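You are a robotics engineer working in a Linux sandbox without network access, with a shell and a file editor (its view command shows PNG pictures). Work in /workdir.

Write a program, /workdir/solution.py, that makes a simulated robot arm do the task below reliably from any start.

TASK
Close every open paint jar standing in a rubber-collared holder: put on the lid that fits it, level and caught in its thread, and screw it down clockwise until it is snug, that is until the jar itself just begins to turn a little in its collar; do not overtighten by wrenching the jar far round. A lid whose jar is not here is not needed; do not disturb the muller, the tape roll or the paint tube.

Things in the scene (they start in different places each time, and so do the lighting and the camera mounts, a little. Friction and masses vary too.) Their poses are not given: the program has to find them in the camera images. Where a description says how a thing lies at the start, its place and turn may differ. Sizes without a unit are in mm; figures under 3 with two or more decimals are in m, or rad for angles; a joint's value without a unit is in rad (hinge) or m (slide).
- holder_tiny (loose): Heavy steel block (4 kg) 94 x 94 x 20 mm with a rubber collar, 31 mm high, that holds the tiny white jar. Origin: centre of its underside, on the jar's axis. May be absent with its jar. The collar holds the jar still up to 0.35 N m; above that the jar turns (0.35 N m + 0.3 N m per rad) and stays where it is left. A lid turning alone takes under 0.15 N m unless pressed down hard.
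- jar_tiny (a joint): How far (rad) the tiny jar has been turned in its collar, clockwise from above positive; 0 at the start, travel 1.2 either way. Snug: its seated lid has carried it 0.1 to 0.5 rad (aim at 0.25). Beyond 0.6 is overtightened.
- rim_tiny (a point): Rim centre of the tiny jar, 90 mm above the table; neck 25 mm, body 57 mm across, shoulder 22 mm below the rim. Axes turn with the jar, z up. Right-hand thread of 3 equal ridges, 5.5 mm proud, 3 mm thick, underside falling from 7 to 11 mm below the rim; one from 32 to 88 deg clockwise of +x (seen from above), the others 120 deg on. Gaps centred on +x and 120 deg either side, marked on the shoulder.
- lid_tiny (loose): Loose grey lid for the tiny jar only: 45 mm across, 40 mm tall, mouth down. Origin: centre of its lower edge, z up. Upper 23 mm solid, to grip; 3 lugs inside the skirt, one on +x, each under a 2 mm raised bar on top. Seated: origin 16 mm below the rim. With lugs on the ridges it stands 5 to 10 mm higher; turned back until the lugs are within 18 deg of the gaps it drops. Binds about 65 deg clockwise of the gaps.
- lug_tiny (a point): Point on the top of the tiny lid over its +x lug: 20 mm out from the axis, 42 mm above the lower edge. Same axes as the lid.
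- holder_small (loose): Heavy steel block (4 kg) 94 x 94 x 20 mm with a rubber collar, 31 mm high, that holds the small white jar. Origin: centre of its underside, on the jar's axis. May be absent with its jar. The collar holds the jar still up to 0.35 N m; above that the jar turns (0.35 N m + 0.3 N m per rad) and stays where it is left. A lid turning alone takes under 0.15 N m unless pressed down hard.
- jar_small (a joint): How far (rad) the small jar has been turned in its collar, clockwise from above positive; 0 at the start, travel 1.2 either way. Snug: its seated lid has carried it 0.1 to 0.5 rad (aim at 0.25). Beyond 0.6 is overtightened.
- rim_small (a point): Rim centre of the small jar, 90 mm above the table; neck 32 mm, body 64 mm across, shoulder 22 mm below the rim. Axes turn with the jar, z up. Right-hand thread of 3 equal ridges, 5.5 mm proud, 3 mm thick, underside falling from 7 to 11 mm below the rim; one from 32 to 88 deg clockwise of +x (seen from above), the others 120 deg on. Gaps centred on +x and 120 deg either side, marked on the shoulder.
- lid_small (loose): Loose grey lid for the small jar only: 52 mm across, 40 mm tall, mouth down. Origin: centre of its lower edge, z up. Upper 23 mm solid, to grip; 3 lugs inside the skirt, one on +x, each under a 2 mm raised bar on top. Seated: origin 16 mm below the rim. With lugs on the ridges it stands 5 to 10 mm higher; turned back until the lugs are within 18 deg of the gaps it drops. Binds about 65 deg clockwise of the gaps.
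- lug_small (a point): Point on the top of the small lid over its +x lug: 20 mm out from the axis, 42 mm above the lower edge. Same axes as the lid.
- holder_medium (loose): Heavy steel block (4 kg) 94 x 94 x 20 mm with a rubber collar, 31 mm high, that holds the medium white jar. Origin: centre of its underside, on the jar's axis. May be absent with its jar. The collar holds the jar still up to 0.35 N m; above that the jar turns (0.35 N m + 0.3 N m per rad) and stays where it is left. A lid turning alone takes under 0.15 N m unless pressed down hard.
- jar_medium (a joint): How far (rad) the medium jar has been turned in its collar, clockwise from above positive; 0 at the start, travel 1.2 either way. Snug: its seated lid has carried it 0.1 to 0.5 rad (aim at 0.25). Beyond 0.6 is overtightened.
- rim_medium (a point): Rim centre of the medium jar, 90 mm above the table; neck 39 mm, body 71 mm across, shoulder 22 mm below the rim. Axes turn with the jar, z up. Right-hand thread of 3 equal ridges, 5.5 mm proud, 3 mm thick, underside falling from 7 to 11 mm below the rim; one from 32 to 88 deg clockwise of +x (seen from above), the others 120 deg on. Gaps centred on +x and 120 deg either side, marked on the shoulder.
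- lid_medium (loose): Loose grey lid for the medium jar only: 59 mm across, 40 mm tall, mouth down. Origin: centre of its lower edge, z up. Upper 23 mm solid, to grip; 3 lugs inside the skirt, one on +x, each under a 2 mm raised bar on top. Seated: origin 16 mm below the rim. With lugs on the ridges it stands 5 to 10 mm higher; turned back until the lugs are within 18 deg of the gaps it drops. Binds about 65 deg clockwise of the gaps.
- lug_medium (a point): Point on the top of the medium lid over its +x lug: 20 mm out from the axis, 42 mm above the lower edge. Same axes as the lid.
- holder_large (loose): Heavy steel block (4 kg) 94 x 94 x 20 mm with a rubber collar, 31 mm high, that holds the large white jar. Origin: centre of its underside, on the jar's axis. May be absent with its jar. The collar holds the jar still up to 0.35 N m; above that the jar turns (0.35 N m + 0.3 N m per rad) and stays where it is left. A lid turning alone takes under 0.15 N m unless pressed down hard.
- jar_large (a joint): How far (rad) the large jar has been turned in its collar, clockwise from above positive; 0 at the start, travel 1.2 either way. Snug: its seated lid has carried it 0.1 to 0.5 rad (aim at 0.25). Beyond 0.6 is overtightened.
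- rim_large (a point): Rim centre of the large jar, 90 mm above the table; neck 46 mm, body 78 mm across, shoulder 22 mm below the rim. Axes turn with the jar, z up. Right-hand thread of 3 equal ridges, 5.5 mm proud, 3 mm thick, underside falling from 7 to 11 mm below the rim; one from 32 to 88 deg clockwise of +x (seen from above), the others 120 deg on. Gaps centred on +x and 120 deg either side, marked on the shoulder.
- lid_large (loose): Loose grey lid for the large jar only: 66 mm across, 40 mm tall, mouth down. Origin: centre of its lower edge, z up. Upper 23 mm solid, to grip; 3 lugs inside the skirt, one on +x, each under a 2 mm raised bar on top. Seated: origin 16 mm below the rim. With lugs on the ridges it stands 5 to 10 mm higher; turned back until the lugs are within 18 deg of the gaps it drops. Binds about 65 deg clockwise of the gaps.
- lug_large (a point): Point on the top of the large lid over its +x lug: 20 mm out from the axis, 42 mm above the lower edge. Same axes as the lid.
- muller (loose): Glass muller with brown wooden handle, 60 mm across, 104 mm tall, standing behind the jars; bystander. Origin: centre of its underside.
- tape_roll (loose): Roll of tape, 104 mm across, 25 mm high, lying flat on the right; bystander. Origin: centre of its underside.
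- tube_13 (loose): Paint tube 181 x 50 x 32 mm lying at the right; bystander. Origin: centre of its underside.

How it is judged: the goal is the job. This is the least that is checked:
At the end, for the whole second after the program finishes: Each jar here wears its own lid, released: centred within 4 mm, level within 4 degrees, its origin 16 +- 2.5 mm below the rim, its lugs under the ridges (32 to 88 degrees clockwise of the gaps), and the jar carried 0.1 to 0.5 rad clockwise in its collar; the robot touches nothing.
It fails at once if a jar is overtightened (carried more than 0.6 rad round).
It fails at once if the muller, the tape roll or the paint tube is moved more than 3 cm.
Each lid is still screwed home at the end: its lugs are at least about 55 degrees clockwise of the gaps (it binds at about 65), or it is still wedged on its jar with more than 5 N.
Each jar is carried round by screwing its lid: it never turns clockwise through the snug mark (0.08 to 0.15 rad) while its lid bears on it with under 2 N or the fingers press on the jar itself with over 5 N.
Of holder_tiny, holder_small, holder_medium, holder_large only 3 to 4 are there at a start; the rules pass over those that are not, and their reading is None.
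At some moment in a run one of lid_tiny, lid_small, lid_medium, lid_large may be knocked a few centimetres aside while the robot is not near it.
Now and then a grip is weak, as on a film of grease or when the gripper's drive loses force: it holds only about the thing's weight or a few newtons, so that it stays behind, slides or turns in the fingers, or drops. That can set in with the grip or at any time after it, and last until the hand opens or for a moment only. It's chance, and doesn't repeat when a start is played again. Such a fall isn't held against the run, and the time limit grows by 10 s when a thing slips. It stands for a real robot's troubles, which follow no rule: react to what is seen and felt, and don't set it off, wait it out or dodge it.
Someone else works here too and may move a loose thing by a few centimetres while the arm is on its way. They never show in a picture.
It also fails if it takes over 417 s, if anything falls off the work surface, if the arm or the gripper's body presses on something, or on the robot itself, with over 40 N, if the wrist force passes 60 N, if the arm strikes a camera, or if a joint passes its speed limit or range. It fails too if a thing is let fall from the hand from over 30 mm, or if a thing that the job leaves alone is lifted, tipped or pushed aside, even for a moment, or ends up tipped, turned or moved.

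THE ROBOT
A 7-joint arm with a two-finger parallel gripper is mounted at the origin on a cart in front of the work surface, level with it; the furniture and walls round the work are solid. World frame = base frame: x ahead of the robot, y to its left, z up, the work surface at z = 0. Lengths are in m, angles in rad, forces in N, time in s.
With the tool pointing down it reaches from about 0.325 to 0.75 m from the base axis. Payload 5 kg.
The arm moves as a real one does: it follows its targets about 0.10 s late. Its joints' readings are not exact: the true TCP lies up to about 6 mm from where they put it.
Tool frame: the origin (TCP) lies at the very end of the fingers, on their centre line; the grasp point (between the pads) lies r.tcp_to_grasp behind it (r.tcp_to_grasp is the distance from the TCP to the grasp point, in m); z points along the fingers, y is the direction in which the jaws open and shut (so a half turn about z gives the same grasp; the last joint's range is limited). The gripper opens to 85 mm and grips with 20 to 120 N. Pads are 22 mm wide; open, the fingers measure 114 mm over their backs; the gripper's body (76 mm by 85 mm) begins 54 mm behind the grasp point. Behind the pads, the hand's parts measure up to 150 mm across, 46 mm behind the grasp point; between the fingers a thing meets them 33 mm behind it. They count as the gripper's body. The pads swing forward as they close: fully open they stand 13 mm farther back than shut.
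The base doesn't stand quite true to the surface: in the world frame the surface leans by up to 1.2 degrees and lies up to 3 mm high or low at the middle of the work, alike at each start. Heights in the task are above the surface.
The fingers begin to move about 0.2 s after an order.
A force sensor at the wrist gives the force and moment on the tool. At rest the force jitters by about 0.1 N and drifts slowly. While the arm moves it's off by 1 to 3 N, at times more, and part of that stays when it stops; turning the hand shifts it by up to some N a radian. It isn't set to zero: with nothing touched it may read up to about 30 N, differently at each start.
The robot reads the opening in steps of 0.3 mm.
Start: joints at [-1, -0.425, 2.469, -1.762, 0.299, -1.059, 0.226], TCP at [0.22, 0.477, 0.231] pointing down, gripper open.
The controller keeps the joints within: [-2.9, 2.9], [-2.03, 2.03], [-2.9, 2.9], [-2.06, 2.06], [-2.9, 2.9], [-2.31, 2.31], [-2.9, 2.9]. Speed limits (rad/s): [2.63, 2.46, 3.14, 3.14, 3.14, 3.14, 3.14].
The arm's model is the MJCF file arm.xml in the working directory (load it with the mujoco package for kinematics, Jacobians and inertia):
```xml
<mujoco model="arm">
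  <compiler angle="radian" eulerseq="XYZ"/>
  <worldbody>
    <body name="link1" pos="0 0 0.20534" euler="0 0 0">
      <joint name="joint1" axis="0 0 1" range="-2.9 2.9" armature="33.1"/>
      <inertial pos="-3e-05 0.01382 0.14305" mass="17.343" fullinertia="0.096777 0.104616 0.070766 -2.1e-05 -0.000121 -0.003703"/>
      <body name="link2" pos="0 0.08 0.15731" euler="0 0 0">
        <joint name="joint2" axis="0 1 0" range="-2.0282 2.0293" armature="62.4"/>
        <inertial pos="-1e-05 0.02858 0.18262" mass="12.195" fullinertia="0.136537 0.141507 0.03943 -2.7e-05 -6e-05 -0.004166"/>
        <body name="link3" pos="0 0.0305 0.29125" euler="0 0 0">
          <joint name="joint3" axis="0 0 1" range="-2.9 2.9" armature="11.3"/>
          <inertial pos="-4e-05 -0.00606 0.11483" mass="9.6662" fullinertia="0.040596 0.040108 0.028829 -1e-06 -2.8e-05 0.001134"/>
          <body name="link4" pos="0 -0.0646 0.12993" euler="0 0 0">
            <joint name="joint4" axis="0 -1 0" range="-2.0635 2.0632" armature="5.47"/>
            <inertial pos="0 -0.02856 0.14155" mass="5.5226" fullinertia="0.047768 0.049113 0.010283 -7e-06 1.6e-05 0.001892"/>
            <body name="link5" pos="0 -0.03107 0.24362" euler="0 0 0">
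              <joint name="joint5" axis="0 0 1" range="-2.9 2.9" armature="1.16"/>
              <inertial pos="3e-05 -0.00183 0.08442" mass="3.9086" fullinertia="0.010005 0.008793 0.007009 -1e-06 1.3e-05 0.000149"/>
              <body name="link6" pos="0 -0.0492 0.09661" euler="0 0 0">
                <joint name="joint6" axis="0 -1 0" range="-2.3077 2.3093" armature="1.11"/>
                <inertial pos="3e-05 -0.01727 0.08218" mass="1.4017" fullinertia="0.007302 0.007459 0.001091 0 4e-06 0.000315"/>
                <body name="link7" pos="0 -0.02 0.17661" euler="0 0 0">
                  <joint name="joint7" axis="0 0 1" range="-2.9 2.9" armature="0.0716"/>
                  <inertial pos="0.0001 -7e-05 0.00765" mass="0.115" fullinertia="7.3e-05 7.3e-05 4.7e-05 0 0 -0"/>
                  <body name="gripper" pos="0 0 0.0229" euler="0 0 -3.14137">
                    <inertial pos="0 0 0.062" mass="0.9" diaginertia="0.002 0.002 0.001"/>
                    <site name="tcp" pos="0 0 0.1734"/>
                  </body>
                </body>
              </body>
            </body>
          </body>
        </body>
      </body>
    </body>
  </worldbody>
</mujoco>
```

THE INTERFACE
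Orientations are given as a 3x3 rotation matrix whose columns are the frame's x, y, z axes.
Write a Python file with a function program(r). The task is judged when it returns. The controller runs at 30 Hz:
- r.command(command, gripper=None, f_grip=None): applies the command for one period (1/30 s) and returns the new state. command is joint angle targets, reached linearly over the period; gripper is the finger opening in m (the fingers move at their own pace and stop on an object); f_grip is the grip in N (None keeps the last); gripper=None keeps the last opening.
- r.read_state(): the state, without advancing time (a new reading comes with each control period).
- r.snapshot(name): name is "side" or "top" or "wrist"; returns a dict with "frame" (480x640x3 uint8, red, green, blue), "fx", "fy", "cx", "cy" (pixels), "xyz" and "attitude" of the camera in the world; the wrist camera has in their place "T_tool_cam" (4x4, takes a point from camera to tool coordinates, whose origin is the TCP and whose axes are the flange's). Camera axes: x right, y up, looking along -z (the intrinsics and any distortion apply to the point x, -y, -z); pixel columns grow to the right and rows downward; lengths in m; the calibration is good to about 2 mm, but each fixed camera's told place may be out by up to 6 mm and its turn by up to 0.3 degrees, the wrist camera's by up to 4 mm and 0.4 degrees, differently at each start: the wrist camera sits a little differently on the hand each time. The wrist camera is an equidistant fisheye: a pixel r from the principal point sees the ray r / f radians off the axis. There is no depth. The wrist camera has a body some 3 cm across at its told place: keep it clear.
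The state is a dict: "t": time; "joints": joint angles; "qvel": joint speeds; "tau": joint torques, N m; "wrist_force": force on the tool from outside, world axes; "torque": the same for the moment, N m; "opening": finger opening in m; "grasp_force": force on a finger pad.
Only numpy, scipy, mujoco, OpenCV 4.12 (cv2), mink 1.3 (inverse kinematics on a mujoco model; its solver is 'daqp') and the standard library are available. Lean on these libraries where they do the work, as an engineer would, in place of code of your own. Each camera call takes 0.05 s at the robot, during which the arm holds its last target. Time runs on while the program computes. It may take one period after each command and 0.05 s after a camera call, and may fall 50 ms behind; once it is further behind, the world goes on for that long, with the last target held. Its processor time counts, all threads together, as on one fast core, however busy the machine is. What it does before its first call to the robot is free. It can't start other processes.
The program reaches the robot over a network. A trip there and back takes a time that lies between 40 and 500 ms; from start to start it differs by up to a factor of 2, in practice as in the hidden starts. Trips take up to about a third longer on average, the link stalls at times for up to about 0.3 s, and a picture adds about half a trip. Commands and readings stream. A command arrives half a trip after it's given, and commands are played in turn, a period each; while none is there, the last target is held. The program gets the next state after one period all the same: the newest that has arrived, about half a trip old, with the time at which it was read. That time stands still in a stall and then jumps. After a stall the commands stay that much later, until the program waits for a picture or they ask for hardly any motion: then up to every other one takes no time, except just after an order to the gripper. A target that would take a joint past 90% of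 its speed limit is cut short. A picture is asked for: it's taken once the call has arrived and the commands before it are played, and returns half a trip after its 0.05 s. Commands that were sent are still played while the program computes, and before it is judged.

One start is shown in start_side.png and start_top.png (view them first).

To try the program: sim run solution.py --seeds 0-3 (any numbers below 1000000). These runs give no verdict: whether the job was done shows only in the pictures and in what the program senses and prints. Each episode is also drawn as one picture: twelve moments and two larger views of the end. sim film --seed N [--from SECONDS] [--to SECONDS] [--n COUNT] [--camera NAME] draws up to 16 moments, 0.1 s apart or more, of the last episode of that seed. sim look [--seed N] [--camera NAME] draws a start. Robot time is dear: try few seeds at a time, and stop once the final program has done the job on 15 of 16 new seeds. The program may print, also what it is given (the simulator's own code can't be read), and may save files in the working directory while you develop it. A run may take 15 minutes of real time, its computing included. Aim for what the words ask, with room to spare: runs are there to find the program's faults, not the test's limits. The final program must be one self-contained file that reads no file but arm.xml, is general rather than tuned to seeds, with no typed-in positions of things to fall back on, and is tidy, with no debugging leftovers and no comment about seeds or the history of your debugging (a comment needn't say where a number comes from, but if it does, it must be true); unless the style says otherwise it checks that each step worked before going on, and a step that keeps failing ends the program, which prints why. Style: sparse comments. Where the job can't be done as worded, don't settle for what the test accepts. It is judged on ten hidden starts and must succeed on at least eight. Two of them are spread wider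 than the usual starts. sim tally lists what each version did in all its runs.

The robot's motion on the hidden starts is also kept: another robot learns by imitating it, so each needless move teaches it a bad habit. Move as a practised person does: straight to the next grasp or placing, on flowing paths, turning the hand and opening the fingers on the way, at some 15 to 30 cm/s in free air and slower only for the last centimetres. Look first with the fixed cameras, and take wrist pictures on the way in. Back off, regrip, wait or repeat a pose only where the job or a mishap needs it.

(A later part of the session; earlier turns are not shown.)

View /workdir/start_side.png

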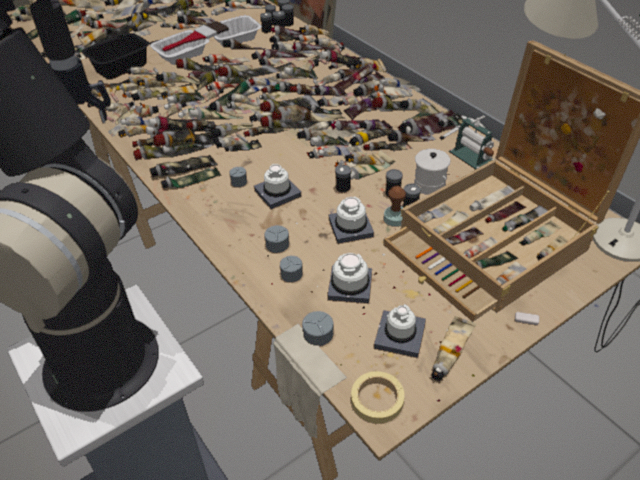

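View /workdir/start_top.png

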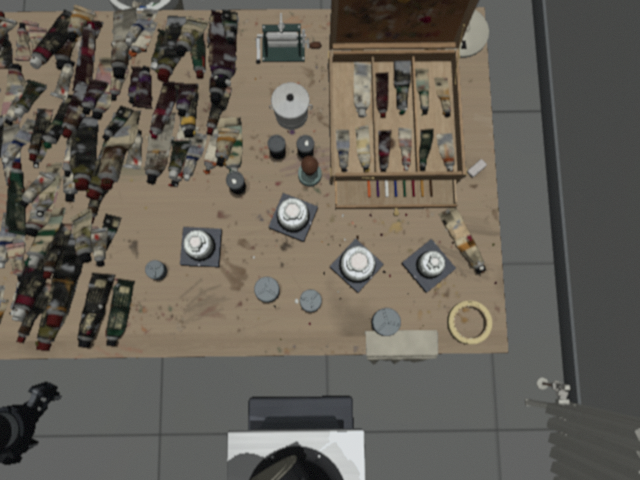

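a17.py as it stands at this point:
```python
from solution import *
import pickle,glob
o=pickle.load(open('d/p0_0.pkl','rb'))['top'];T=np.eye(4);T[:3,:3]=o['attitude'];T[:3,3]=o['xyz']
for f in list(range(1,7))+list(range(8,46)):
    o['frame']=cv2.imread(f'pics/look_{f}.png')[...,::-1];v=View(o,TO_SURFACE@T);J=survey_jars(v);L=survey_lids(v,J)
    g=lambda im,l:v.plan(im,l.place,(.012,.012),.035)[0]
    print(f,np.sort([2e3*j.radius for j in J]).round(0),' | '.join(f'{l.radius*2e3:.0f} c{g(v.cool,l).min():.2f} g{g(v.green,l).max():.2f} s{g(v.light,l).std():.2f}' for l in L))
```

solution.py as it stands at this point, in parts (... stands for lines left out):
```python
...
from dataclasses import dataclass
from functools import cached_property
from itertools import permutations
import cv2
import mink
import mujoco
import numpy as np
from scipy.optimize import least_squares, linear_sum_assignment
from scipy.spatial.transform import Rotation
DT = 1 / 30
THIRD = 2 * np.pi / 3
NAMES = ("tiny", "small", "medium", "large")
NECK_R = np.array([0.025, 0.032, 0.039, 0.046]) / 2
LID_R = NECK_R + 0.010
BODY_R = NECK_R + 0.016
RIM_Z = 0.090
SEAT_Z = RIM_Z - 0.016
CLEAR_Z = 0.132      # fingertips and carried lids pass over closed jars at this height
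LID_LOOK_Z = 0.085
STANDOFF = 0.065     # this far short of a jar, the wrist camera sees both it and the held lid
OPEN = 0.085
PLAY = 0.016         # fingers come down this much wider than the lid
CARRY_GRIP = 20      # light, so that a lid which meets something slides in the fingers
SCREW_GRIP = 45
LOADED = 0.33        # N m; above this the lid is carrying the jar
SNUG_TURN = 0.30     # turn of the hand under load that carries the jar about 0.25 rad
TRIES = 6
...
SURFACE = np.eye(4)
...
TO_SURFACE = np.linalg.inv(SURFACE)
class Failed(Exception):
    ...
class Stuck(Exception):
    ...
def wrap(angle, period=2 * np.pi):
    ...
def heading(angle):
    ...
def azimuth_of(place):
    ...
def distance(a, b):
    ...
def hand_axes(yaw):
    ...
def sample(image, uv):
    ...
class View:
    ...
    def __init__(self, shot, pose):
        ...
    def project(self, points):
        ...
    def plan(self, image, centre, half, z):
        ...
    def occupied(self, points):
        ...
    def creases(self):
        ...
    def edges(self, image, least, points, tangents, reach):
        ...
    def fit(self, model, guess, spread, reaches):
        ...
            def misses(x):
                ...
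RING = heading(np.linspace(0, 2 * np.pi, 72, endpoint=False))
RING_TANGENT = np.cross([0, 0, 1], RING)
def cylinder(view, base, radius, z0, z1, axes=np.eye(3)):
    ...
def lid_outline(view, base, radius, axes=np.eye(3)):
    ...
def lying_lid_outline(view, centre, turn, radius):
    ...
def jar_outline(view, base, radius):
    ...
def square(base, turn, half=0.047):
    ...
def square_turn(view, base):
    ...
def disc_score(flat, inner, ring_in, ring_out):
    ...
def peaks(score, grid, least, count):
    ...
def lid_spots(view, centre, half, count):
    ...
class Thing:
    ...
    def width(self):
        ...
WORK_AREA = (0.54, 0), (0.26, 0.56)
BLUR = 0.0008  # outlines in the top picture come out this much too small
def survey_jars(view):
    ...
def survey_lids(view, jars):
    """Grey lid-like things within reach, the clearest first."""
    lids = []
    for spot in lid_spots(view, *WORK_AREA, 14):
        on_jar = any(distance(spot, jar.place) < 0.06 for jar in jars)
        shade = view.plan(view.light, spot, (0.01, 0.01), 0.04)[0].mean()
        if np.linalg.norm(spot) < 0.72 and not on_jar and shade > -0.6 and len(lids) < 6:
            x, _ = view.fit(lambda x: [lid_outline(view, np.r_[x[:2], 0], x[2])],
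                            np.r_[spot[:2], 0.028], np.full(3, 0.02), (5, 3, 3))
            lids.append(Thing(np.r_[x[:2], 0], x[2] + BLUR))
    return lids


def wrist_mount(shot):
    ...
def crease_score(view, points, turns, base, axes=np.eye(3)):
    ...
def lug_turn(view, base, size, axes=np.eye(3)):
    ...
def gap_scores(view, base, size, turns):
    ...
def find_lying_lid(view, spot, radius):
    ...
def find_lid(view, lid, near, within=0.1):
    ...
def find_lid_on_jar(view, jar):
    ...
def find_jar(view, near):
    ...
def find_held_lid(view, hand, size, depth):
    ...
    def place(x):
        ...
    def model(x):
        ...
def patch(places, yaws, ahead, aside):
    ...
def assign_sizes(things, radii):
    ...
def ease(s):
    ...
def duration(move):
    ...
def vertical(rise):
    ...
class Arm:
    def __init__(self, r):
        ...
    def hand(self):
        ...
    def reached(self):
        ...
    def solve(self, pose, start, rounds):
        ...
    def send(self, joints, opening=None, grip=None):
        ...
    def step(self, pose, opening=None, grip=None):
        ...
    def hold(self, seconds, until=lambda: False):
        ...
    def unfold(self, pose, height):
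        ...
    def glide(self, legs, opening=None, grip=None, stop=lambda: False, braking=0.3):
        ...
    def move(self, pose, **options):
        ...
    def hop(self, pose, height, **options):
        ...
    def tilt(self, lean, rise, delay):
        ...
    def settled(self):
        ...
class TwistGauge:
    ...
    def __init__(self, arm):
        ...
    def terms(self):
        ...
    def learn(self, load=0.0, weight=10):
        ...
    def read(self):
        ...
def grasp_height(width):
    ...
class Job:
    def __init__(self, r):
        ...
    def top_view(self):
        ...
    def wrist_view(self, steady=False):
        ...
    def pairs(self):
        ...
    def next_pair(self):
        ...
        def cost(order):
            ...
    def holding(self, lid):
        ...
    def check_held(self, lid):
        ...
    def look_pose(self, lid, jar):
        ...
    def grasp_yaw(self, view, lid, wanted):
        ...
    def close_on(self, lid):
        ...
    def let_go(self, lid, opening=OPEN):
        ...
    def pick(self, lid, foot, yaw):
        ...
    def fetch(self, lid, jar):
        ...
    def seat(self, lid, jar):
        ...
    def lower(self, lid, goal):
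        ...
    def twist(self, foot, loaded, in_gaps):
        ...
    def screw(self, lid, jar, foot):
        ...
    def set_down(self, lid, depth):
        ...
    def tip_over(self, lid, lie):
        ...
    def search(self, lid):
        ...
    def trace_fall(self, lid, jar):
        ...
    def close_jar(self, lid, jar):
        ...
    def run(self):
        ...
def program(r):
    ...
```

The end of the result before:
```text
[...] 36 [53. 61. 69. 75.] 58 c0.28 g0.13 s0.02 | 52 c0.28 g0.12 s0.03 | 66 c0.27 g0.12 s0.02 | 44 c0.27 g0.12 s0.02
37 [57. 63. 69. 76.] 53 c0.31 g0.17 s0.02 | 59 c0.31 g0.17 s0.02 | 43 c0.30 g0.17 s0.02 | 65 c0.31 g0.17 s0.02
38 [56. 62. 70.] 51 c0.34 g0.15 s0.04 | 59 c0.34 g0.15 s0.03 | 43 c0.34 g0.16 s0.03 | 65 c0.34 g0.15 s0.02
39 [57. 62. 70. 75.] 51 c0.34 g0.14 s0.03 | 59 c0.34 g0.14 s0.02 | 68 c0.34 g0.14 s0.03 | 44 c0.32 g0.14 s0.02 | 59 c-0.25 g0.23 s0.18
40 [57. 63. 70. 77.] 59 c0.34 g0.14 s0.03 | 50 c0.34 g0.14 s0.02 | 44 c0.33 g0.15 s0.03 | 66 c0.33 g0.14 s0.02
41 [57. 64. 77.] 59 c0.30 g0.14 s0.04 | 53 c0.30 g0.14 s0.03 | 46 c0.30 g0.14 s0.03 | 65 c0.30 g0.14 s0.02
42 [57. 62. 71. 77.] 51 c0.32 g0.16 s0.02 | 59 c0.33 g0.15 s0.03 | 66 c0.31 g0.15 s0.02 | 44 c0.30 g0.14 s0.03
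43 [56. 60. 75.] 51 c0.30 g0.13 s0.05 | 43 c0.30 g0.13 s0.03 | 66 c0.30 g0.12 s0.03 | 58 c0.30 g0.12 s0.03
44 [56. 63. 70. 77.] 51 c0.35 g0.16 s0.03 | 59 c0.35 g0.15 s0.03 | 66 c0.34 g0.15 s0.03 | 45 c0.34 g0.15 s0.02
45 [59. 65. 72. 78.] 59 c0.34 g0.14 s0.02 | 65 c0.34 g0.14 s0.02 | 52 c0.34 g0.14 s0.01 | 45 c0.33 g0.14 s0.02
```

```bash
cd /workdir; python - <<'E'
s=open('solution.py').read()
s=s.replace('''        shade = view.plan(view.light, spot, (0.01, 0.01), 0.04)[0].mean()
        if np.linalg.norm(spot) < 0.72 and not on_jar and shade > -0.6 and len(lids) < 6:''','''        cool, light = (view.plan(image, spot, (0.01, 0.01), 0.035)[0] for image in (view.cool, view.light))
        grey = cool.min() > 0.1 and light.mean() > -1
        if grey and np.linalg.norm(spot) < 0.72 and not on_jar and len(lids) < 6:''')
open('solution.py','w').write(s)
E
cat > a18.py <<'E'
exec(open('a17.py').read().split('for f in')[0]);A=[]
for f in list(range(1,7))+list(range(8,46)):
    im=cv2.imread(f'pics/look_{f}.png');o['frame']=im[...,::-1].copy();v=View(o,TO_SURFACE@T);J=survey_jars(v);L=survey_lids(v,J)
    if len(L)!=4:print(f,len(L),[l.place.round(2) for l in L])
    if len(J)==3:
        for t in J+L: cv2.circle(im,np.int32(v.project(t.place+[0,0,.05])).tolist(),4,(0,0,255) if t in J else (0,255,0),-1)
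        A.append(im[160:360,110:490])
while len(A)%5:A.append(A[0]*0)
cv2.imwrite('m.png',np.vstack([np.hstack(A[i:i+5]) for i in range(0,len(A),5)]))
E
python a18.py; (cat solution.py devtail.py; echo "DROP=(.003,.035);TOUR=False;VERBOSE=False") > drop.py; sim run drop.py --seeds 0,2,6
```

View /workdir/m.png

```text
1 5 [array([0.57, 0.27, 0.  ]), array([0.42, 0.28, 0.  ]), array([ 0.56, -0.24,  0.  ]), array([ 0.44, -0.17,  0.  ]), array([0.4 , 0.45, 0.  ])]
2 5 [array([ 0.44, -0.15,  0.  ]), array([0.48, 0.02, 0.  ]), array([0.53, 0.2 , 0.  ]), array([0.38, 0.25, 0.  ]), array([0.39, 0.43, 0.  ])]
3 5 [array([0.5 , 0.33, 0.  ]), array([0.41, 0.21, 0.  ]), array([ 0.47, -0.16,  0.  ]), array([0.56, 0.01, 0.  ]), array([0.39, 0.42, 0.  ])]
9 5 [array([0.44, 0.28, 0.  ]), array([ 0.51, -0.31,  0.  ]), array([0.45, 0.04, 0.  ]), array([ 0.52, -0.11,  0.  ]), array([0.37, 0.44, 0.  ])]
11 5 [array([0.47, 0.1 , 0.  ]), array([0.45, 0.3 , 0.  ]), array([0.5, 0. , 0. ]), array([ 0.53, -0.1 ,  0.  ]), array([0.39, 0.45, 0.  ])]
12 5 [array([0.51, 0.3 , 0.  ]), array([0.45, 0.15, 0.  ]), array([0.55, 0.05, 0.  ]), array([ 0.41, -0.25,  0.  ]), array([0.37, 0.43, 0.  ])]
15 5 [array([ 0.44, -0.31,  0.  ]), array([0.53, 0.27, 0.  ]), array([0.41, 0.18, 0.  ]), array([ 0.44, -0.06,  0.  ]), array([0.35, 0.43, 0.  ])]
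21 5 [array([0.55, 0.01, 0.  ]), array([0.45, 0.21, 0.  ]), array([0.52, 0.16, 0.  ]), array([ 0.53, -0.26,  0.  ]), array([0.38, 0.45, 0.  ])]
23 5 [array([ 0.44, -0.2 ,  0.  ]), array([0.52, 0.08, 0.  ]), array([0.38, 0.22, 0.  ]), array([ 0.54, -0.12,  0.  ]), array([0.38, 0.42, 0.  ])]
24 5 [array([0.48, 0.32, 0.  ]), array([ 0.45, -0.15,  0.  ]), array([0.56, 0.05, 0.  ]), array([0.45, 0.01, 0.  ]), array([0.41, 0.45, 0.  ])]
26 5 [array([0.45, 0.35, 0.  ]), array([ 0.49, -0.15,  0.  ]), array([0.48, 0.23, 0.  ]), array([0.54, 0.07, 0.  ]), array([0.4 , 0.45, 0.  ])]
28 5 [array([0.54, 0.31, 0.  ]), array([0.44, 0.23, 0.  ]), array([ 0.42, -0.13,  0.  ]), array([ 0.39, -0.29,  0.  ]), array([0.42, 0.45, 0.  ])]
29 5 [array([0.53, 0.33, 0.  ]), array([0.45, 0.03, 0.  ]), array([ 0.48, -0.08,  0.  ]), array([0.55, 0.04, 0.  ]), array([0.38, 0.46, 0.  ])]
30 5 [array([0.38, 0.31, 0.  ]), array([ 0.51, -0.01,  0.  ]), array([ 0.56, -0.21,  0.  ]), array([0.45, 0.22, 0.  ]), array([0.37, 0.42, 0.  ])]
32 5 [array([0.41, 0.21, 0.  ]), array([0.52, 0.  , 0.  ]), array([0.56, 0.25, 0.  ]), array([ 0.41, -0.16,  0.  ]), array([0.39, 0.44, 0.  ])]
33 5 [array([0.55, 0.08, 0.  ]), array([0.39, 0.24, 0.  ]), array([0.5 , 0.29, 0.  ]), array([ 0.39, -0.22,  0.  ]), array([0.39, 0.45, 0.  ])]
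34 5 [array([0.44, 0.06, 0.  ]), array([ 0.47, -0.03,  0.  ]), array([ 0.43, -0.16,  0.  ]), array([0.54, 0.22, 0.  ]), array([0.36, 0.41, 0.  ])]
38 5 [array([0.47, 0.3 , 0.  ]), array([0.46, 0.17, 0.  ]), array([ 0.5 , -0.32,  0.  ]), array([ 0.38, -0.18,  0.  ]), array([0.39, 0.43, 0.  ])]
41 5 [array([0.43, 0.24, 0.  ]), array([ 0.44, -0.13,  0.  ]), array([0.54, 0.09, 0.  ]), array([ 0.41, -0.33,  0.  ]), array([0.39, 0.43, 0.  ])]
45 5 [array([0.45, 0.07, 0.  ]), array([ 0.59, -0.32,  0.  ]), array([0.41, 0.18, 0.  ]), array([0.46, 0.25, 0.  ]), array([0.39, 0.42, 0.  ])]
seed 0: stopped at 59.48 s: the force at the wrist passed 60 N (59.48 s, 2.12 s of it while the program computed)
  peaks (forces smoothed over 0.04 s; joint_speed as a share of its limit): {'wrist_N': 63.58, 'joint_speed': 0.66}; upsets: ['lid_tiny knocked at 52.8 s']
  printed:
    FORCED DROP 10.8
    small lid: it slipped out of the fingers
    small jar: closed at 0.41 N m
    FORCED DROP 43.7
    tiny lid: it slipped out of the fingers
    weak []
    peaks []
    d/r_22147433.pkl pics 12
seed 2: ran (117.69 s, 2.65 s of it while the program computed)
  peaks (forces smoothed over 0.04 s; joint_speed as a share of its limit): {'wrist_N': 17.17, 'joint_speed': 0.63}; upsets: ['lid_tiny was moved 19 mm at 3.6 s', 'lid_large knocked at 88.4 s']
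  printed:
    FORCED DROP 11.4
    small lid: it slipped out of the fingers
    small jar: closed at 0.43 N m
    FORCED DROP 43.8
    large lid: it slipped out of the fingers
    large lid: it lay inverted and had to be tipped over
    large lid: it lay on its side and had to be tipped over
    large jar: closed at 0.41 N m
    medium jar: closed at 0.42 N m
    tiny jar: closed at 0.41 N m
    done at 116.0
    weak ['91.8:6', '92.1:2']
    peaks [('let_go', 86.3, 22)]
    d/r_22160574.pkl pics 18
seed 6: ran (106.6 s, 2.1 s of it while the program computed)
  peaks (forces smoothed over 0.04 s; joint_speed as a share of its limit): {'wrist_N': 27.05, 'joint_speed': 0.66}; upsets: ['lid_tiny knocked at 23.7 s']
  printed:
    FORCED DROP 9.7
    medium lid: it slipped out of the fingers
    medium jar: closed at 0.44 N m
    FORCED DROP 41.5
    tiny lid: it slipped out of the fingers
    tiny lid: it lay on its side and had to be tipped over
    tiny jar: closed at 0.42 N m
    large jar: closed at 0.42 N m
    small jar: closed at 0.41 N m
    done at 105.0
    weak ['6.7:15', '7.0:14', '7.3:14', '7.6:14', '8.0:14', '8.8:14', '9.2:14', '9.5:14', '9.8:14', '93.2:3']
    peaks [('twist', 71.0, 30)]
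    d/r_22157113.pkl pics 17
seed 0 drawn, picture: /workdir/pics/film_42_0.png
seed 2 drawn, picture: /workdir/pics/film_42_2.png
seed 6 drawn, picture: /workdir/pics/film_42_6.png
3 run
```

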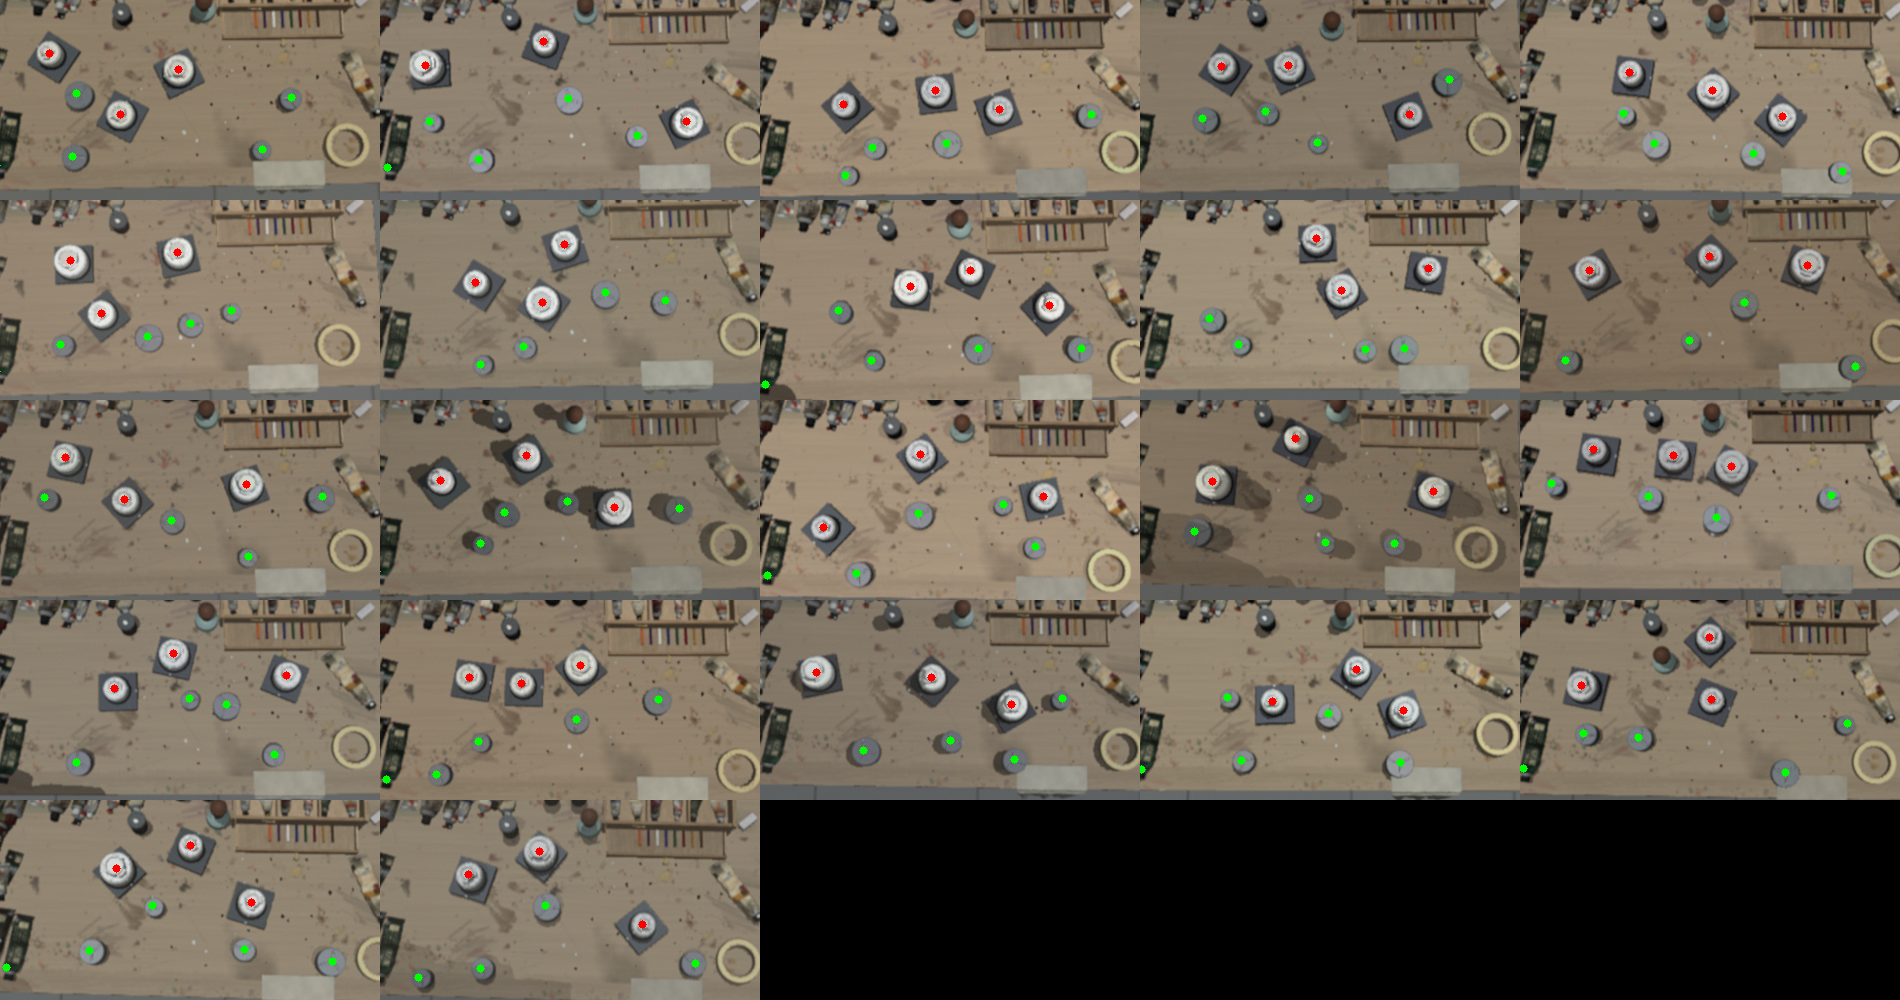

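```bash
cd /workdir && cat -n solution.py | sed -n 1,470p
```

```bash
cd /workdir && cat -n solution.py | sed -n 470,940p
```

```bash
cd /workdir && cat devtail.py; cat a12.py; cat pv.py; cat a17.py; cat a18.py; sim tally
```

```text
     1	"""Screw the matching lid onto every open paint jar.
     2	
     3	Positions are in the surface frame (z = 0 on the table); a hand pose is (x, y, z, yaw).
     4	"""
     5	from dataclasses import dataclass
     6	from functools import cached_property
     7	from itertools import permutations
     8	
     9	import cv2
    10	import mink
    11	import mujoco
    12	import numpy as np
    13	from scipy.optimize import least_squares, linear_sum_assignment
    14	from scipy.spatial.transform import Rotation
    15	
    16	DT = 1 / 30
    17	THIRD = 2 * np.pi / 3
    18	NAMES = ("tiny", "small", "medium", "large")
    19	NECK_R = np.array([0.025, 0.032, 0.039, 0.046]) / 2
    20	LID_R = NECK_R + 0.010
    21	BODY_R = NECK_R + 0.016
    22	RIM_Z = 0.090
    23	SEAT_Z = RIM_Z - 0.016
    24	
    25	CLEAR_Z = 0.132      # fingertips and carried lids pass over closed jars at this height
    26	LID_LOOK_Z = 0.085
    27	STANDOFF = 0.065     # this far short of a jar, the wrist camera sees both it and the held lid
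    28	OPEN = 0.085
    29	PLAY = 0.016         # fingers come down this much wider than the lid
    30	CARRY_GRIP = 20      # light, so that a lid which meets something slides in the fingers
    31	SCREW_GRIP = 45
    32	LOADED = 0.33        # N m; above this the lid is carrying the jar
    33	SNUG_TURN = 0.30     # turn of the hand under load that carries the jar about 0.25 rad
    34	TRIES = 6
    35	
    36	# The surface's lean and height in the base frame, measured with the wrist camera.
    37	SURFACE = np.eye(4)
    38	SURFACE[:3, :3] = Rotation.from_rotvec([-0.007, -0.017, 0]).as_matrix()
    39	SURFACE[2, 3] = -0.0114
    40	TO_SURFACE = np.linalg.inv(SURFACE)
    41	
    42	
    43	class Failed(Exception):
    44	    """A step that did not work and may be tried again."""
    45	
    46	
    47	class Stuck(Exception):
    48	    """The job can't go on."""
    49	
    50	
    51	def wrap(angle, period=2 * np.pi):
    52	    return (angle + period / 2) % period - period / 2
    53	
    54	
    55	def heading(angle):
    56	    return np.stack([np.cos(angle), np.sin(angle), 0 * angle], -1)
    57	
    58	
    59	def azimuth_of(place):
    60	    return np.arctan2(place[1], place[0])
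    61	
    62	
    63	def distance(a, b):
    64	    return np.linalg.norm(a[..., :2] - b[..., :2], axis=-1)
    65	
    66	
    67	def hand_axes(yaw):
    68	    return np.column_stack([heading(yaw), heading(yaw - np.pi / 2), [0, 0, -1]])
    69	
    70	
    71	# ---------------------------------------------------------------- pictures
    72	
    73	def sample(image, uv):
    74	    return cv2.remap(image, uv.astype(np.float32), None, cv2.INTER_LINEAR, borderMode=cv2.BORDER_REPLICATE)
    75	
    76	
    77	class View:
    78	    """A picture and its camera pose. `cool` is blueness against the wood, which shadows leave alone."""
    79	
    80	    def __init__(self, shot, pose):
    81	        self.shot, self.pose = shot, pose
    82	        self.fisheye = "T_tool_cam" in shot
    83	        self.rgb = shot["frame"].astype(np.float32)
    84	        log = np.log(cv2.GaussianBlur(self.rgb, (0, 0), 0.7) + 4)
    85	        cool = log[..., 2] - log[..., 0]
    86	        wood = (cool < -0.12) & (cool > -0.5)
    87	        wood[0, 0] = True
    88	        self.cool = cool - np.median(cool[wood][::9])
    89	        green = log[..., 1] - log[..., 0]
    90	        self.green = green - np.median(green[wood][::9])
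    91	        self.light = log[..., 1] - float(np.percentile(log[..., 1][wood][::9], 75))
    92	
    93	    def project(self, points):
    94	        c = (points - self.pose[:3, 3]) @ self.pose[:3, :3] * [1, -1, -1]
    95	        r = np.hypot(c[..., 0], c[..., 1]) + 1e-12
    96	        k = np.arctan2(r, c[..., 2]) / r if self.fisheye else 1 / c[..., 2]
    97	        s = self.shot
    98	        return c[..., :2] * k[..., None] * [s["fx"], s["fy"]] + [s["cx"], s["cy"]]
    99	
   100	    def plan(self, image, centre, half, z):
   101	        """The image resampled on a level 2 mm grid, and that grid."""
   102	        x, y = np.meshgrid(*(np.arange(c - h, c + h, 0.002) for c, h in zip(centre, half)), indexing="ij")
   103	        grid = np.stack([x, y, np.full_like(x, z)], -1)
   104	        return sample(image, self.project(grid)), grid
   105	
   106	    def occupied(self, points):
   107	        """Whether each point is seen on something other than bare wood."""
   108	        uv = self.project(points)
   109	        taken = (sample(self.cool, uv) > 0.12) | (sample(self.green, uv) > 0.05)
   110	        if self.fisheye:
   111	            behind_fingers = (uv[..., 1] > 295) & (abs(uv[..., 0] - self.shot["cx"]) > 90)
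   112	            return np.where(behind_fingers, 0.2, taken)
   113	        return taken
   114	
   115	    @cached_property
   116	    def creases(self):
   117	        """Strength of thin dark lines."""
   118	        log = np.log(cv2.GaussianBlur(self.rgb.mean(2), (0, 0), 0.6) + 4)
   119	        lines = np.minimum(cv2.morphologyEx(log, cv2.MORPH_BLACKHAT, np.ones((3, 3))), 0.03)
   120	        return cv2.GaussianBlur(lines, (0, 0), 0.7)
   121	
   122	    def edges(self, image, least, points, tangents, reach):
   123	        """Where the image falls most steeply across an anticlockwise outline, within `reach` pixels."""
   124	        uv = self.project(points)
   125	        t = self.project(points + 1e-4 * tangents) - uv
   126	        normal = np.c_[-t[:, 1], t[:, 0]] / np.linalg.norm(t, axis=1, keepdims=True)
   127	        along = np.arange(-reach - 2, reach + 2.1, 0.5)
   128	        profile = sample(image, uv[:, None] + along[:, None] * normal[:, None])
   129	        step = cv2.filter2D(profile, -1, np.array([[1, 1, 1, 0, 0, 0, -1, -1, -1]]) / 3)[:, 4:-4]
   130	        uv = uv + along[4 + step.argmax(1), None] * normal
   131	        good = (step.max(1) > least) & ((uv > 3) & (uv < [636, 476])).all(1)
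   132	        if not self.fisheye:
   133	            return uv, normal, good
   134	        rgb = sample(self.rgb, uv[:, None] + np.arange(-3, 3.1, 0.5)[:, None] * normal[:, None])
   135	        inner, outer = rgb[:, :2].mean(1), rgb[:, -2:].mean(1)
   136	        contrast = ((inner - outer) ** 2).sum(1) + 1e-6
   137	        share = ((rgb[:, 2:-2] - outer[:, None]) * (inner - outer)[:, None]).sum(2) / contrast[:, None]
   138	        shift = 0.5 * share.sum(1) - 2.25
   139	        return uv + shift[:, None] * normal, normal, good & (contrast > 60) & (abs(shift) < 1.8)
   140	
   141	    def fit(self, model, guess, spread, reaches):
   142	        """Fit outlines, model(x) -> [(image, least step, points, tangents)]; gives x and the share matched."""
   143	        x = guess = np.array(guess, float)
   144	        for reach in reaches:
   145	            uv, normal, good = map(np.concatenate, zip(*(self.edges(*part, reach) for part in model(x))))
   146	
   147	            def misses(x):
   148	                return ((self.project(np.vstack([part[2] for part in model(x)])) - uv) * normal).sum(1)
   149	
   150	            x = least_squares(lambda x: np.r_[misses(x)[good], (x - guess) / spread], x, loss="cauchy",
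   151	                              f_scale=reach / 6, x_scale=spread, max_nfev=8).x
   152	        return x, np.mean(good & (abs(misses(x)) < 0.8))
   153	
   154	
   155	RING = heading(np.linspace(0, 2 * np.pi, 72, endpoint=False))
   156	RING_TANGENT = np.cross([0, 0, 1], RING)
   157	
   158	
   159	def cylinder(view, base, radius, z0, z1, axes=np.eye(3)):
   160	    """Outline of a cylinder seen from above: the near side shows its foot, the far side its top."""
   161	    near = RING @ ((view.pose[:3, 3] - base) @ axes) > radius
   162	    points = radius * RING + np.where(near, z0, z1)[:, None] * [0, 0, 1]
   163	    return base + points @ axes.T, RING_TANGENT @ axes.T
   164	
   165	
   166	def lid_outline(view, base, radius, axes=np.eye(3)):
   167	    return (view.cool, 0.05, *cylinder(view, base, radius, 0, 0.038, axes))
   168	
   169	
   170	def lying_lid_outline(view, centre, turn, radius):
   171	    axis = heading(turn)
   172	    along = (view.pose[:3, 3] - centre) @ axis
   173	    up = view.pose[:3, 3] - centre - along * axis
   174	    edge = np.arccos(radius / np.linalg.norm(up))
   175	    up /= np.linalg.norm(up)
   176	    parts = []
   177	    for end in (1, -1):
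   178	        arc = end * np.linspace(edge, 2 * np.pi - edge if end * along > 0.02 else -edge, 24)[2:-2]
   179	        for angle, offset in ((arc, np.full(20, 0.0195)), (np.full(16, -end * edge), np.linspace(0.016, -0.016, 16))):
   180	            across = np.outer(np.cos(angle), up) + np.outer(np.sin(angle), np.cross(axis, up))
   181	            parts.append(centre + np.outer(end * offset, axis) + radius * across)
   182	    tangents = np.vstack([np.gradient(part, axis=0) for part in parts])
   183	    return view.cool, 0.05, np.vstack(parts), tangents / np.linalg.norm(tangents, axis=1, keepdims=True)
   184	
   185	
   186	def jar_outline(view, base, radius):
   187	    return (view.light, 0.2, *cylinder(view, base, radius, 0.035, 0.0605))
   188	
   189	
   190	def square(base, turn, half=0.047):
   191	    out = heading(turn + np.repeat(np.arange(4), 20) * np.pi / 2)
   192	    along = np.c_[-out[:, 1], out[:, 0], out[:, 2]]
   193	    return base + [0, 0, 0.020] + half * out + np.tile(np.linspace(-0.042, 0.042, 20), 4)[:, None] * along, along
   194	
   195	
   196	def square_turn(view, base):
   197	    """Turn of the holder's square under a jar, and how well it stands out."""
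   198	    turns = np.radians(np.arange(0, 90, 3))
   199	    inner, outer = (view.project(np.array([square(base, t, h)[0] for t in turns])) for h in (0.043, 0.051))
   200	    score = (sample(view.cool, inner) - sample(view.cool, outer)).mean(1)
   201	    return turns[score.argmax()], score.max()
   202	
   203	
   204	def disc_score(flat, inner, ring_in, ring_out):
   205	    r = 0.002 * np.hypot(*np.mgrid[-25:26, -25:26])
   206	    disc, ring = r < inner, (r > ring_in) & (r < ring_out)
   207	    return cv2.filter2D(flat, -1, disc / disc.sum() - ring / ring.sum(), borderType=cv2.BORDER_REPLICATE)
   208	
   209	
   210	def peaks(score, grid, least, count):
   211	    found = []
   212	    while len(found) < count and score.max() > least:
   213	        found.append(grid.reshape(-1, 3)[score.argmax()] * [1, 1, 0])
   214	        score = np.where(distance(grid, found[-1]) < 0.04, -1, score)
   215	    return found
   216	
   217	
   218	def lid_spots(view, centre, half, count):
   219	    flat, grid = view.plan(np.clip(view.cool, 0.1, 0.33), centre, half, 0.025)
   220	    score = np.max([disc_score(flat, r - 0.002, r + 0.006, r + 0.013) for r in LID_R], 0)
   221	    return peaks(score, grid, 0.09, count)
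   222	
   223	
   224	@dataclass(eq=False)
   225	class Thing:
   226	    """A jar or a lid. `sure` says that the radius was measured from close by."""
   227	
   228	    place: np.ndarray
   229	    radius: float
   230	    size: int = -1
   231	    sure: bool = False
   232	    done: bool = False
   233	    dropped: bool = False
   234	    failures: int = 0
   235	
   236	    @property
   237	    def width(self):
   238	        return 2 * LID_R[self.size]
   239	
   240	
   241	WORK_AREA = (0.54, 0), (0.26, 0.56)
   242	BLUR = 0.0008  # outlines in the top picture come out this much too small
   243	
   244	
   245	def survey_jars(view):
   246	    flat, grid = view.plan(np.clip(view.light, -0.5, 0.5), *WORK_AREA, 0.06)
   247	    jars = []
   248	    for spot in peaks(disc_score(flat, 0.026, 0.040, 0.047), grid, 0.3, 6):
   249	        x, matched = view.fit(lambda x: [jar_outline(view, np.r_[x[:2], 0], x[2])],
   250	                              np.r_[spot[:2], 0.034], np.full(3, 0.02), (5, 3, 3))
   251	        place = np.r_[x[:2], 0]
   252	        if matched > 0.5 and square_turn(view, place)[1] > 0.15:
   253	            jars.append(Thing(place, x[2] + BLUR))
   254	    return jars[:4]
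   255	
   256	
   257	def survey_lids(view, jars):
   258	    """Grey lid-like things within reach, the clearest first."""
   259	    lids = []
   260	    for spot in lid_spots(view, *WORK_AREA, 14):
   261	        on_jar = any(distance(spot, jar.place) < 0.06 for jar in jars)
   262	        cool, light = (view.plan(image, spot, (0.01, 0.01), 0.035)[0] for image in (view.cool, view.light))
   263	        grey = cool.min() > 0.1 and light.mean() > -1
   264	        if grey and np.linalg.norm(spot) < 0.72 and not on_jar and len(lids) < 6:
   265	            x, _ = view.fit(lambda x: [lid_outline(view, np.r_[x[:2], 0], x[2])],
   266	                            np.r_[spot[:2], 0.028], np.full(3, 0.02), (5, 3, 3))
   267	            lids.append(Thing(np.r_[x[:2], 0], x[2] + BLUR))
   268	    return lids
   269	
   270	
   271	def wrist_mount(shot):
   272	    """The wrist camera's pose on the hand, shifted so that the open pads appear where they are."""
   273	    view = View(shot, shot["T_tool_cam"])
   274	    sides = [([0.011, 0.0445, -0.046], [0.011, 0.0445, -0.017]),
   275	             ([0.008, 0.0427, -0.013], [-0.008, 0.0427, -0.013]),
   276	             ([-0.011, 0.0427, -0.017], [-0.011, 0.0427, -0.039])]
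   277	    points = np.vstack([np.linspace(a, b, 12) for a, b in sides])
   278	    tangents = np.repeat([np.subtract(b, a) for a, b in sides], 12, 0)
   279	    points, tangents = np.r_[points, points * [1, -1, 1]], np.r_[tangents, tangents * [-1, 1, -1]]
   280	    dark = -view.light
   281	    shift, matched = view.fit(lambda x: [(dark, 0.3, points + x, 40 * tangents)],
   282	                              np.zeros(3), np.full(3, 0.01), (16, 6, 2, 2))
   283	    if matched < 0.5:
   284	        raise Stuck("the finger pads were not found in the wrist picture")
   285	    mount = shot["T_tool_cam"].copy()
   286	    mount[:3, 3] -= shift
   287	    return mount
   288	
   289	
   290	def crease_score(view, points, turns, base, axes=np.eye(3)):
   291	    """How well a threefold pattern of lines matches the picture at each turn."""
   292	    angles = (turns[:, None] + THIRD * np.arange(3)).ravel()
   293	    turned = points @ Rotation.from_euler("z", angles).as_matrix().transpose(0, 2, 1)
   294	    return sample(view.creases, view.project(base + turned @ axes.T)).reshape(len(turns), -1).mean(1)
   295	
   296	
   297	def lug_turn(view, base, size, axes=np.eye(3)):
   298	    """Turn of the bars on a lid's top, and their contrast, which is above 2 where there are bars."""
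   299	    bar = np.vstack([np.linspace([0.007, y, 0.041], [LID_R[size] - 0.005, y, 0.041], 24) for y in (-0.0025, 0.0025)])
   300	    turns = np.radians(np.arange(120))
   301	    score = crease_score(view, bar, turns, base, axes)
   302	    return turns[score.argmax()], score.max() / (np.median(score) + 1e-6)
   303	
   304	
   305	def gap_scores(view, base, size, turns):
   306	    neck, body = NECK_R[size], BODY_R[size]
   307	    joints = [np.linspace(neck + 0.0015, neck + 0.005, 6)[:, None] * heading(-a) + [0, 0, 0.0885 - 0.0041 * a]
   308	              for a in np.radians([32, 46, 60, 74, 88])]
   309	    arc = np.radians(np.linspace(34, 86, 24))
   310	    crest = (neck + 0.0055) * heading(-arc) + (0.0885 - 0.0041 * arc)[:, None] * [0, 0, 1]
   311	    mark = [np.linspace([body - 0.009, y, 0.069], [body - 0.004, y, 0.069], 8) for y in (-0.0018, 0.0018)]
   312	    return crease_score(view, np.vstack(joints + [crest] + mark), turns, base)
   313	
   314	
   315	def find_lying_lid(view, spot, radius):
   316	    """Place of a lid on its side, the turn to which its ribbed top end points, and the share matched."""
   317	    x, matched = max((view.fit(lambda x: [lying_lid_outline(view, np.r_[x[:2], radius], x[2], radius)],
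   318	                               np.r_[spot[:2], turn], np.r_[0.02, 0.02, 0.5], (20, 8, 3, 2))
   319	                      for turn in np.arange(4) * np.pi / 4), key=lambda fit: fit[1])
   320	    angle, offset = (a[..., None] for a in np.meshgrid(np.linspace(-0.9, 0.9, 50), np.linspace(0.005, 0.015, 8)))
   321	    back = np.r_[x[:2], radius] + radius * (np.sin(angle) * heading(x[2] + np.pi / 2) + np.cos(angle) * [0, 0, 1])
   322	    ribs = [sample(view.creases, view.project(back + end * offset * heading(x[2]))).mean() for end in (1, -1)]
   323	    return np.r_[x[:2], 0], x[2] + np.pi * np.argmax(ribs), matched
   324	
   325	
   326	def find_lid(view, lid, near, within=0.1):
   327	    """Place and radius of the lid, how it lies ("upright", "inverted" or "on its side") and where its top points."""
   328	    other_size = None
   329	    for spot in sorted(lid_spots(view, near, (within, within), 6), key=lambda s: distance(s, near)):
   330	        x, matched = view.fit(lambda x: [lid_outline(view, np.r_[x[:2], 0], x[2])],
   331	                              np.r_[spot[:2], 0.028], np.full(3, 0.02), (24, 8, 2, 2))
   332	        place, size = np.r_[x[:2], 0], abs(LID_R - x[2]).argmin()
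   333	        round_ = matched > 0.45 and abs(LID_R[size] - x[2]) < 0.002
   334	        bars = round_ and lug_turn(view, place, size)[1] > 1.8
   335	        if bars and size == lid.size:
   336	            return place, x[2], "upright", 0
   337	        if bars and not lid.sure and distance(place, near) < 0.04:
   338	            other_size = other_size or (place, x[2], "upright", 0)
   339	        if not bars:
   340	            lying_place, turn, lying = find_lying_lid(view, spot, lid.width / 2)
   341	            if lying > max(matched, 0.58):
   342	                return lying_place, lid.width / 2, "on its side", turn
   343	            if round_ and size == lid.size and matched > 0.58:
   344	                return place, lid.width / 2, "inverted" if lid.dropped else "upright", 0
   345	    if other_size is None:
   346	        raise Failed("it is not where it was expected")
   347	    return other_size
   348	
   349	
   350	def find_lid_on_jar(view, jar):
   351	    """How far the top of a lid lying loose on the jar's neck leans out from the axis, or None if there is none."""
   352	    steps = np.arange(-0.0165, 0.017, 0.0015)
   353	    shifts = [np.array([x, y, 0]) for x in steps for y in steps if np.hypot(x, y) < 0.017]
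   354	    contrast = [lug_turn(view, jar.place + shift + [0, 0, SEAT_Z + 0.006], jar.size)[1] for shift in shifts]
   355	    return shifts[np.argmax(contrast)] if max(contrast) > 2.2 else None
   356	
   357	
   358	def find_jar(view, near):
   359	    """Foot, body radius and gap turn of the open jar near a place."""
   360	    flat, grid = view.plan(view.light, near, (0.11, 0.11), 0.06)
   361	    score = np.max([disc_score(flat, r - 0.002, r + 0.001, r + 0.006) for r in BODY_R], 0)
   362	    pale = view.plan(np.float32(view.cool > 0.13), near, (0.11, 0.11), 0.06)[0]
   363	    for spot in peaks(score * (cv2.blur(pale, (25, 25)) > 0.9), grid, 0.1, 4):
   364	        x, _ = view.fit(lambda x: [jar_outline(view, np.r_[x[:2], 0], x[2])],
   365	                        np.r_[spot[:2], 0.034], np.full(3, 0.02), (16, 6, 2))
   366	        size, base = abs(BODY_R - x[2]).argmin(), np.r_[x[:2], 0]
   367	        base, round_ = view.fit(lambda x: [jar_outline(view, x, BODY_R[size])], base, np.full(3, 0.01), (3, 2))
   368	        holder, straight = view.fit(lambda x: [(view.cool, 0.15, *square(x[:3], x[3]))],
   369	                                    np.r_[base, square_turn(view, base)[0]], np.r_[0.01, 0.01, 0.01, 0.2], (8, 3, 2))
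   370	        if round_ > 0.5 and straight > 0.35:
   371	            turns = holder[3] + np.arange(4) * np.pi / 2
   372	            base[2] = (base[2] + holder[2]) / 2
   373	            return base, BODY_R[size], turns[gap_scores(view, base, size, turns).argmax()]
   374	    raise Failed("its jar is not where it was expected")
   375	
   376	
   377	def find_held_lid(view, hand, size, depth):
   378	    """The held lid's foot in hand axes, its pitch about the jaws' axis, and its lug turn."""
   379	    axes = hand[:3, :3] * [1, -1, -1]
   380	    by_pads = abs(RING[:, 1]) > 0.9
   381	
   382	    def place(x):
   383	        return hand[:3, 3] + hand[:3, :3] @ x[:3], axes @ Rotation.from_rotvec([0, x[3], 0]).as_matrix()
   384	
   385	    def model(x):
   386	        base, turned = place(x)
   387	        points, tangents = cylinder(view, base, LID_R[size], 0, 0.038, turned)
   388	        return [(view.cool, 0.05, points[~by_pads], tangents[~by_pads]),
   389	                (view.light, 0.3, points[by_pads], tangents[by_pads])]
   390	
   391	    x, matched = view.fit(model, [0, 0, depth, 0], np.r_[0.005, 0.001, 0.005, 0.002], (16, 6, 2, 2))
   392	    if matched < 0.55:
   393	        fits = [view.fit(model, [0, 0, depth + slide, 0], np.r_[0.005, 0.001, 0.01, 0.1], (24, 12, 5, 2, 2))
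   394	                for slide in (0, 0.008, 0.016)]
   395	        x, matched = max(fits + [(x, matched + 0.08)], key=lambda fit: fit[1])
   396	    if matched < 0.35:
   397	        raise Failed("it was not recognised in the fingers")
   398	    base, turned = place(x)
   399	    return x[:3], x[3], lug_turn(view, base, size, turned)[0]
   400	
   401	
   402	def patch(places, yaws, ahead, aside):
   403	    """Points 20 mm above the table around each place, `ahead` along its yaw and `aside` across it."""
   404	    ahead, aside = (a.reshape(-1, 1) for a in np.meshgrid(ahead, aside))
   405	    places = np.reshape(places, (-1, 1, 3)) + [0, 0, 0.02]
   406	    return places + ahead * heading(yaws)[:, None] + aside * heading(yaws + np.pi / 2)[:, None]
   407	
   408	
   409	def assign_sizes(things, radii):
   410	    cost = np.array([(radii - thing.radius) ** 2 * (100 if thing.sure else 1) for thing in things])
   411	    for i, size in zip(*linear_sum_assignment(cost)):
   412	        things[i].size = size
   413	
   414	
   415	# ---------------------------------------------------------------- motion
   416	
   417	def ease(s):
   418	    s = np.clip(s, 0, 1)
   419	    return s ** 3 * (10 - 15 * s + 6 * s * s)
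   420	
   421	
   422	def duration(move):
   423	    return max(0.8 + np.linalg.norm(move[:3]) / 0.28, 0.45 + abs(move[3]) / 1.5)
   424	
   425	
   426	def vertical(rise):
   427	    return np.array([0, 0, rise, 0])
   428	
   429	
   430	class Arm:
   431	    def __init__(self, r):
   432	        self.r = r
   433	        self.model = mujoco.MjModel.from_xml_path("arm.xml")
   434	        self.data = mujoco.MjData(self.model)
   435	        self.config = mink.Configuration(self.model)
   436	        self.reach = mink.FrameTask("tcp", "site", position_cost=1, orientation_cost=1)
   437	        self.elbow_up = mink.PostureTask(self.model, [0, 0, 0.003, 0, 0, 0, 0])
   438	        self.elbow_up.set_target(np.zeros(7))
   439	        self.model.jnt_range[:] *= 0.99
   440	        self.limits = [mink.ConfigurationLimit(self.model)]
   441	        self.state = r.read_state()
   442	        self.joints = self.state["joints"]
   443	        self.pose = None
   444	        self.lean, self.pivot = 0, 0  # the hand may lean about its jaws' axis, `pivot` behind the TCP
   445	
   446	    def hand(self):
   447	        """The hand's frame as the joints last read it."""
   448	        self.data.qpos[:] = self.state["joints"]
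   449	        mujoco.mj_kinematics(self.model, self.data)
   450	        frame = np.eye(4)
   451	        frame[:3, :3], frame[:3, 3] = self.data.site_xmat[0].reshape(3, 3), self.data.site_xpos[0]
   452	        return TO_SURFACE @ frame
   453	
   454	    def reached(self):
   455	        hand = self.hand()
   456	        return np.r_[hand[:3, 3], self.pose[3] + wrap(np.arctan2(hand[1, 0], hand[0, 0]) - self.pose[3])]
   457	
   458	    def solve(self, pose, start, rounds):
   459	        frame = np.eye(4)
   460	        frame[:3, :3] = hand_axes(pose[3]) @ Rotation.from_rotvec([0, self.lean, 0]).as_matrix()
   461	        frame[:3, 3] = pose[:3] + self.pivot * (frame[:3, 2] + [0, 0, 1])
   462	        self.reach.set_target(mink.SE3.from_matrix(SURFACE @ frame))
   463	        self.config.update(start)
   464	        for _ in range(rounds):
   465	            velocity = mink.solve_ik(self.config, [self.reach, self.elbow_up], 1, "daqp", 1e-4, limits=self.limits)
   466	            self.config.integrate_inplace(velocity, 1)
   467	        return self.config.q.copy()
   468	
   469	    def send(self, joints, opening=None, grip=None):
   470	        self.joints = joints
```

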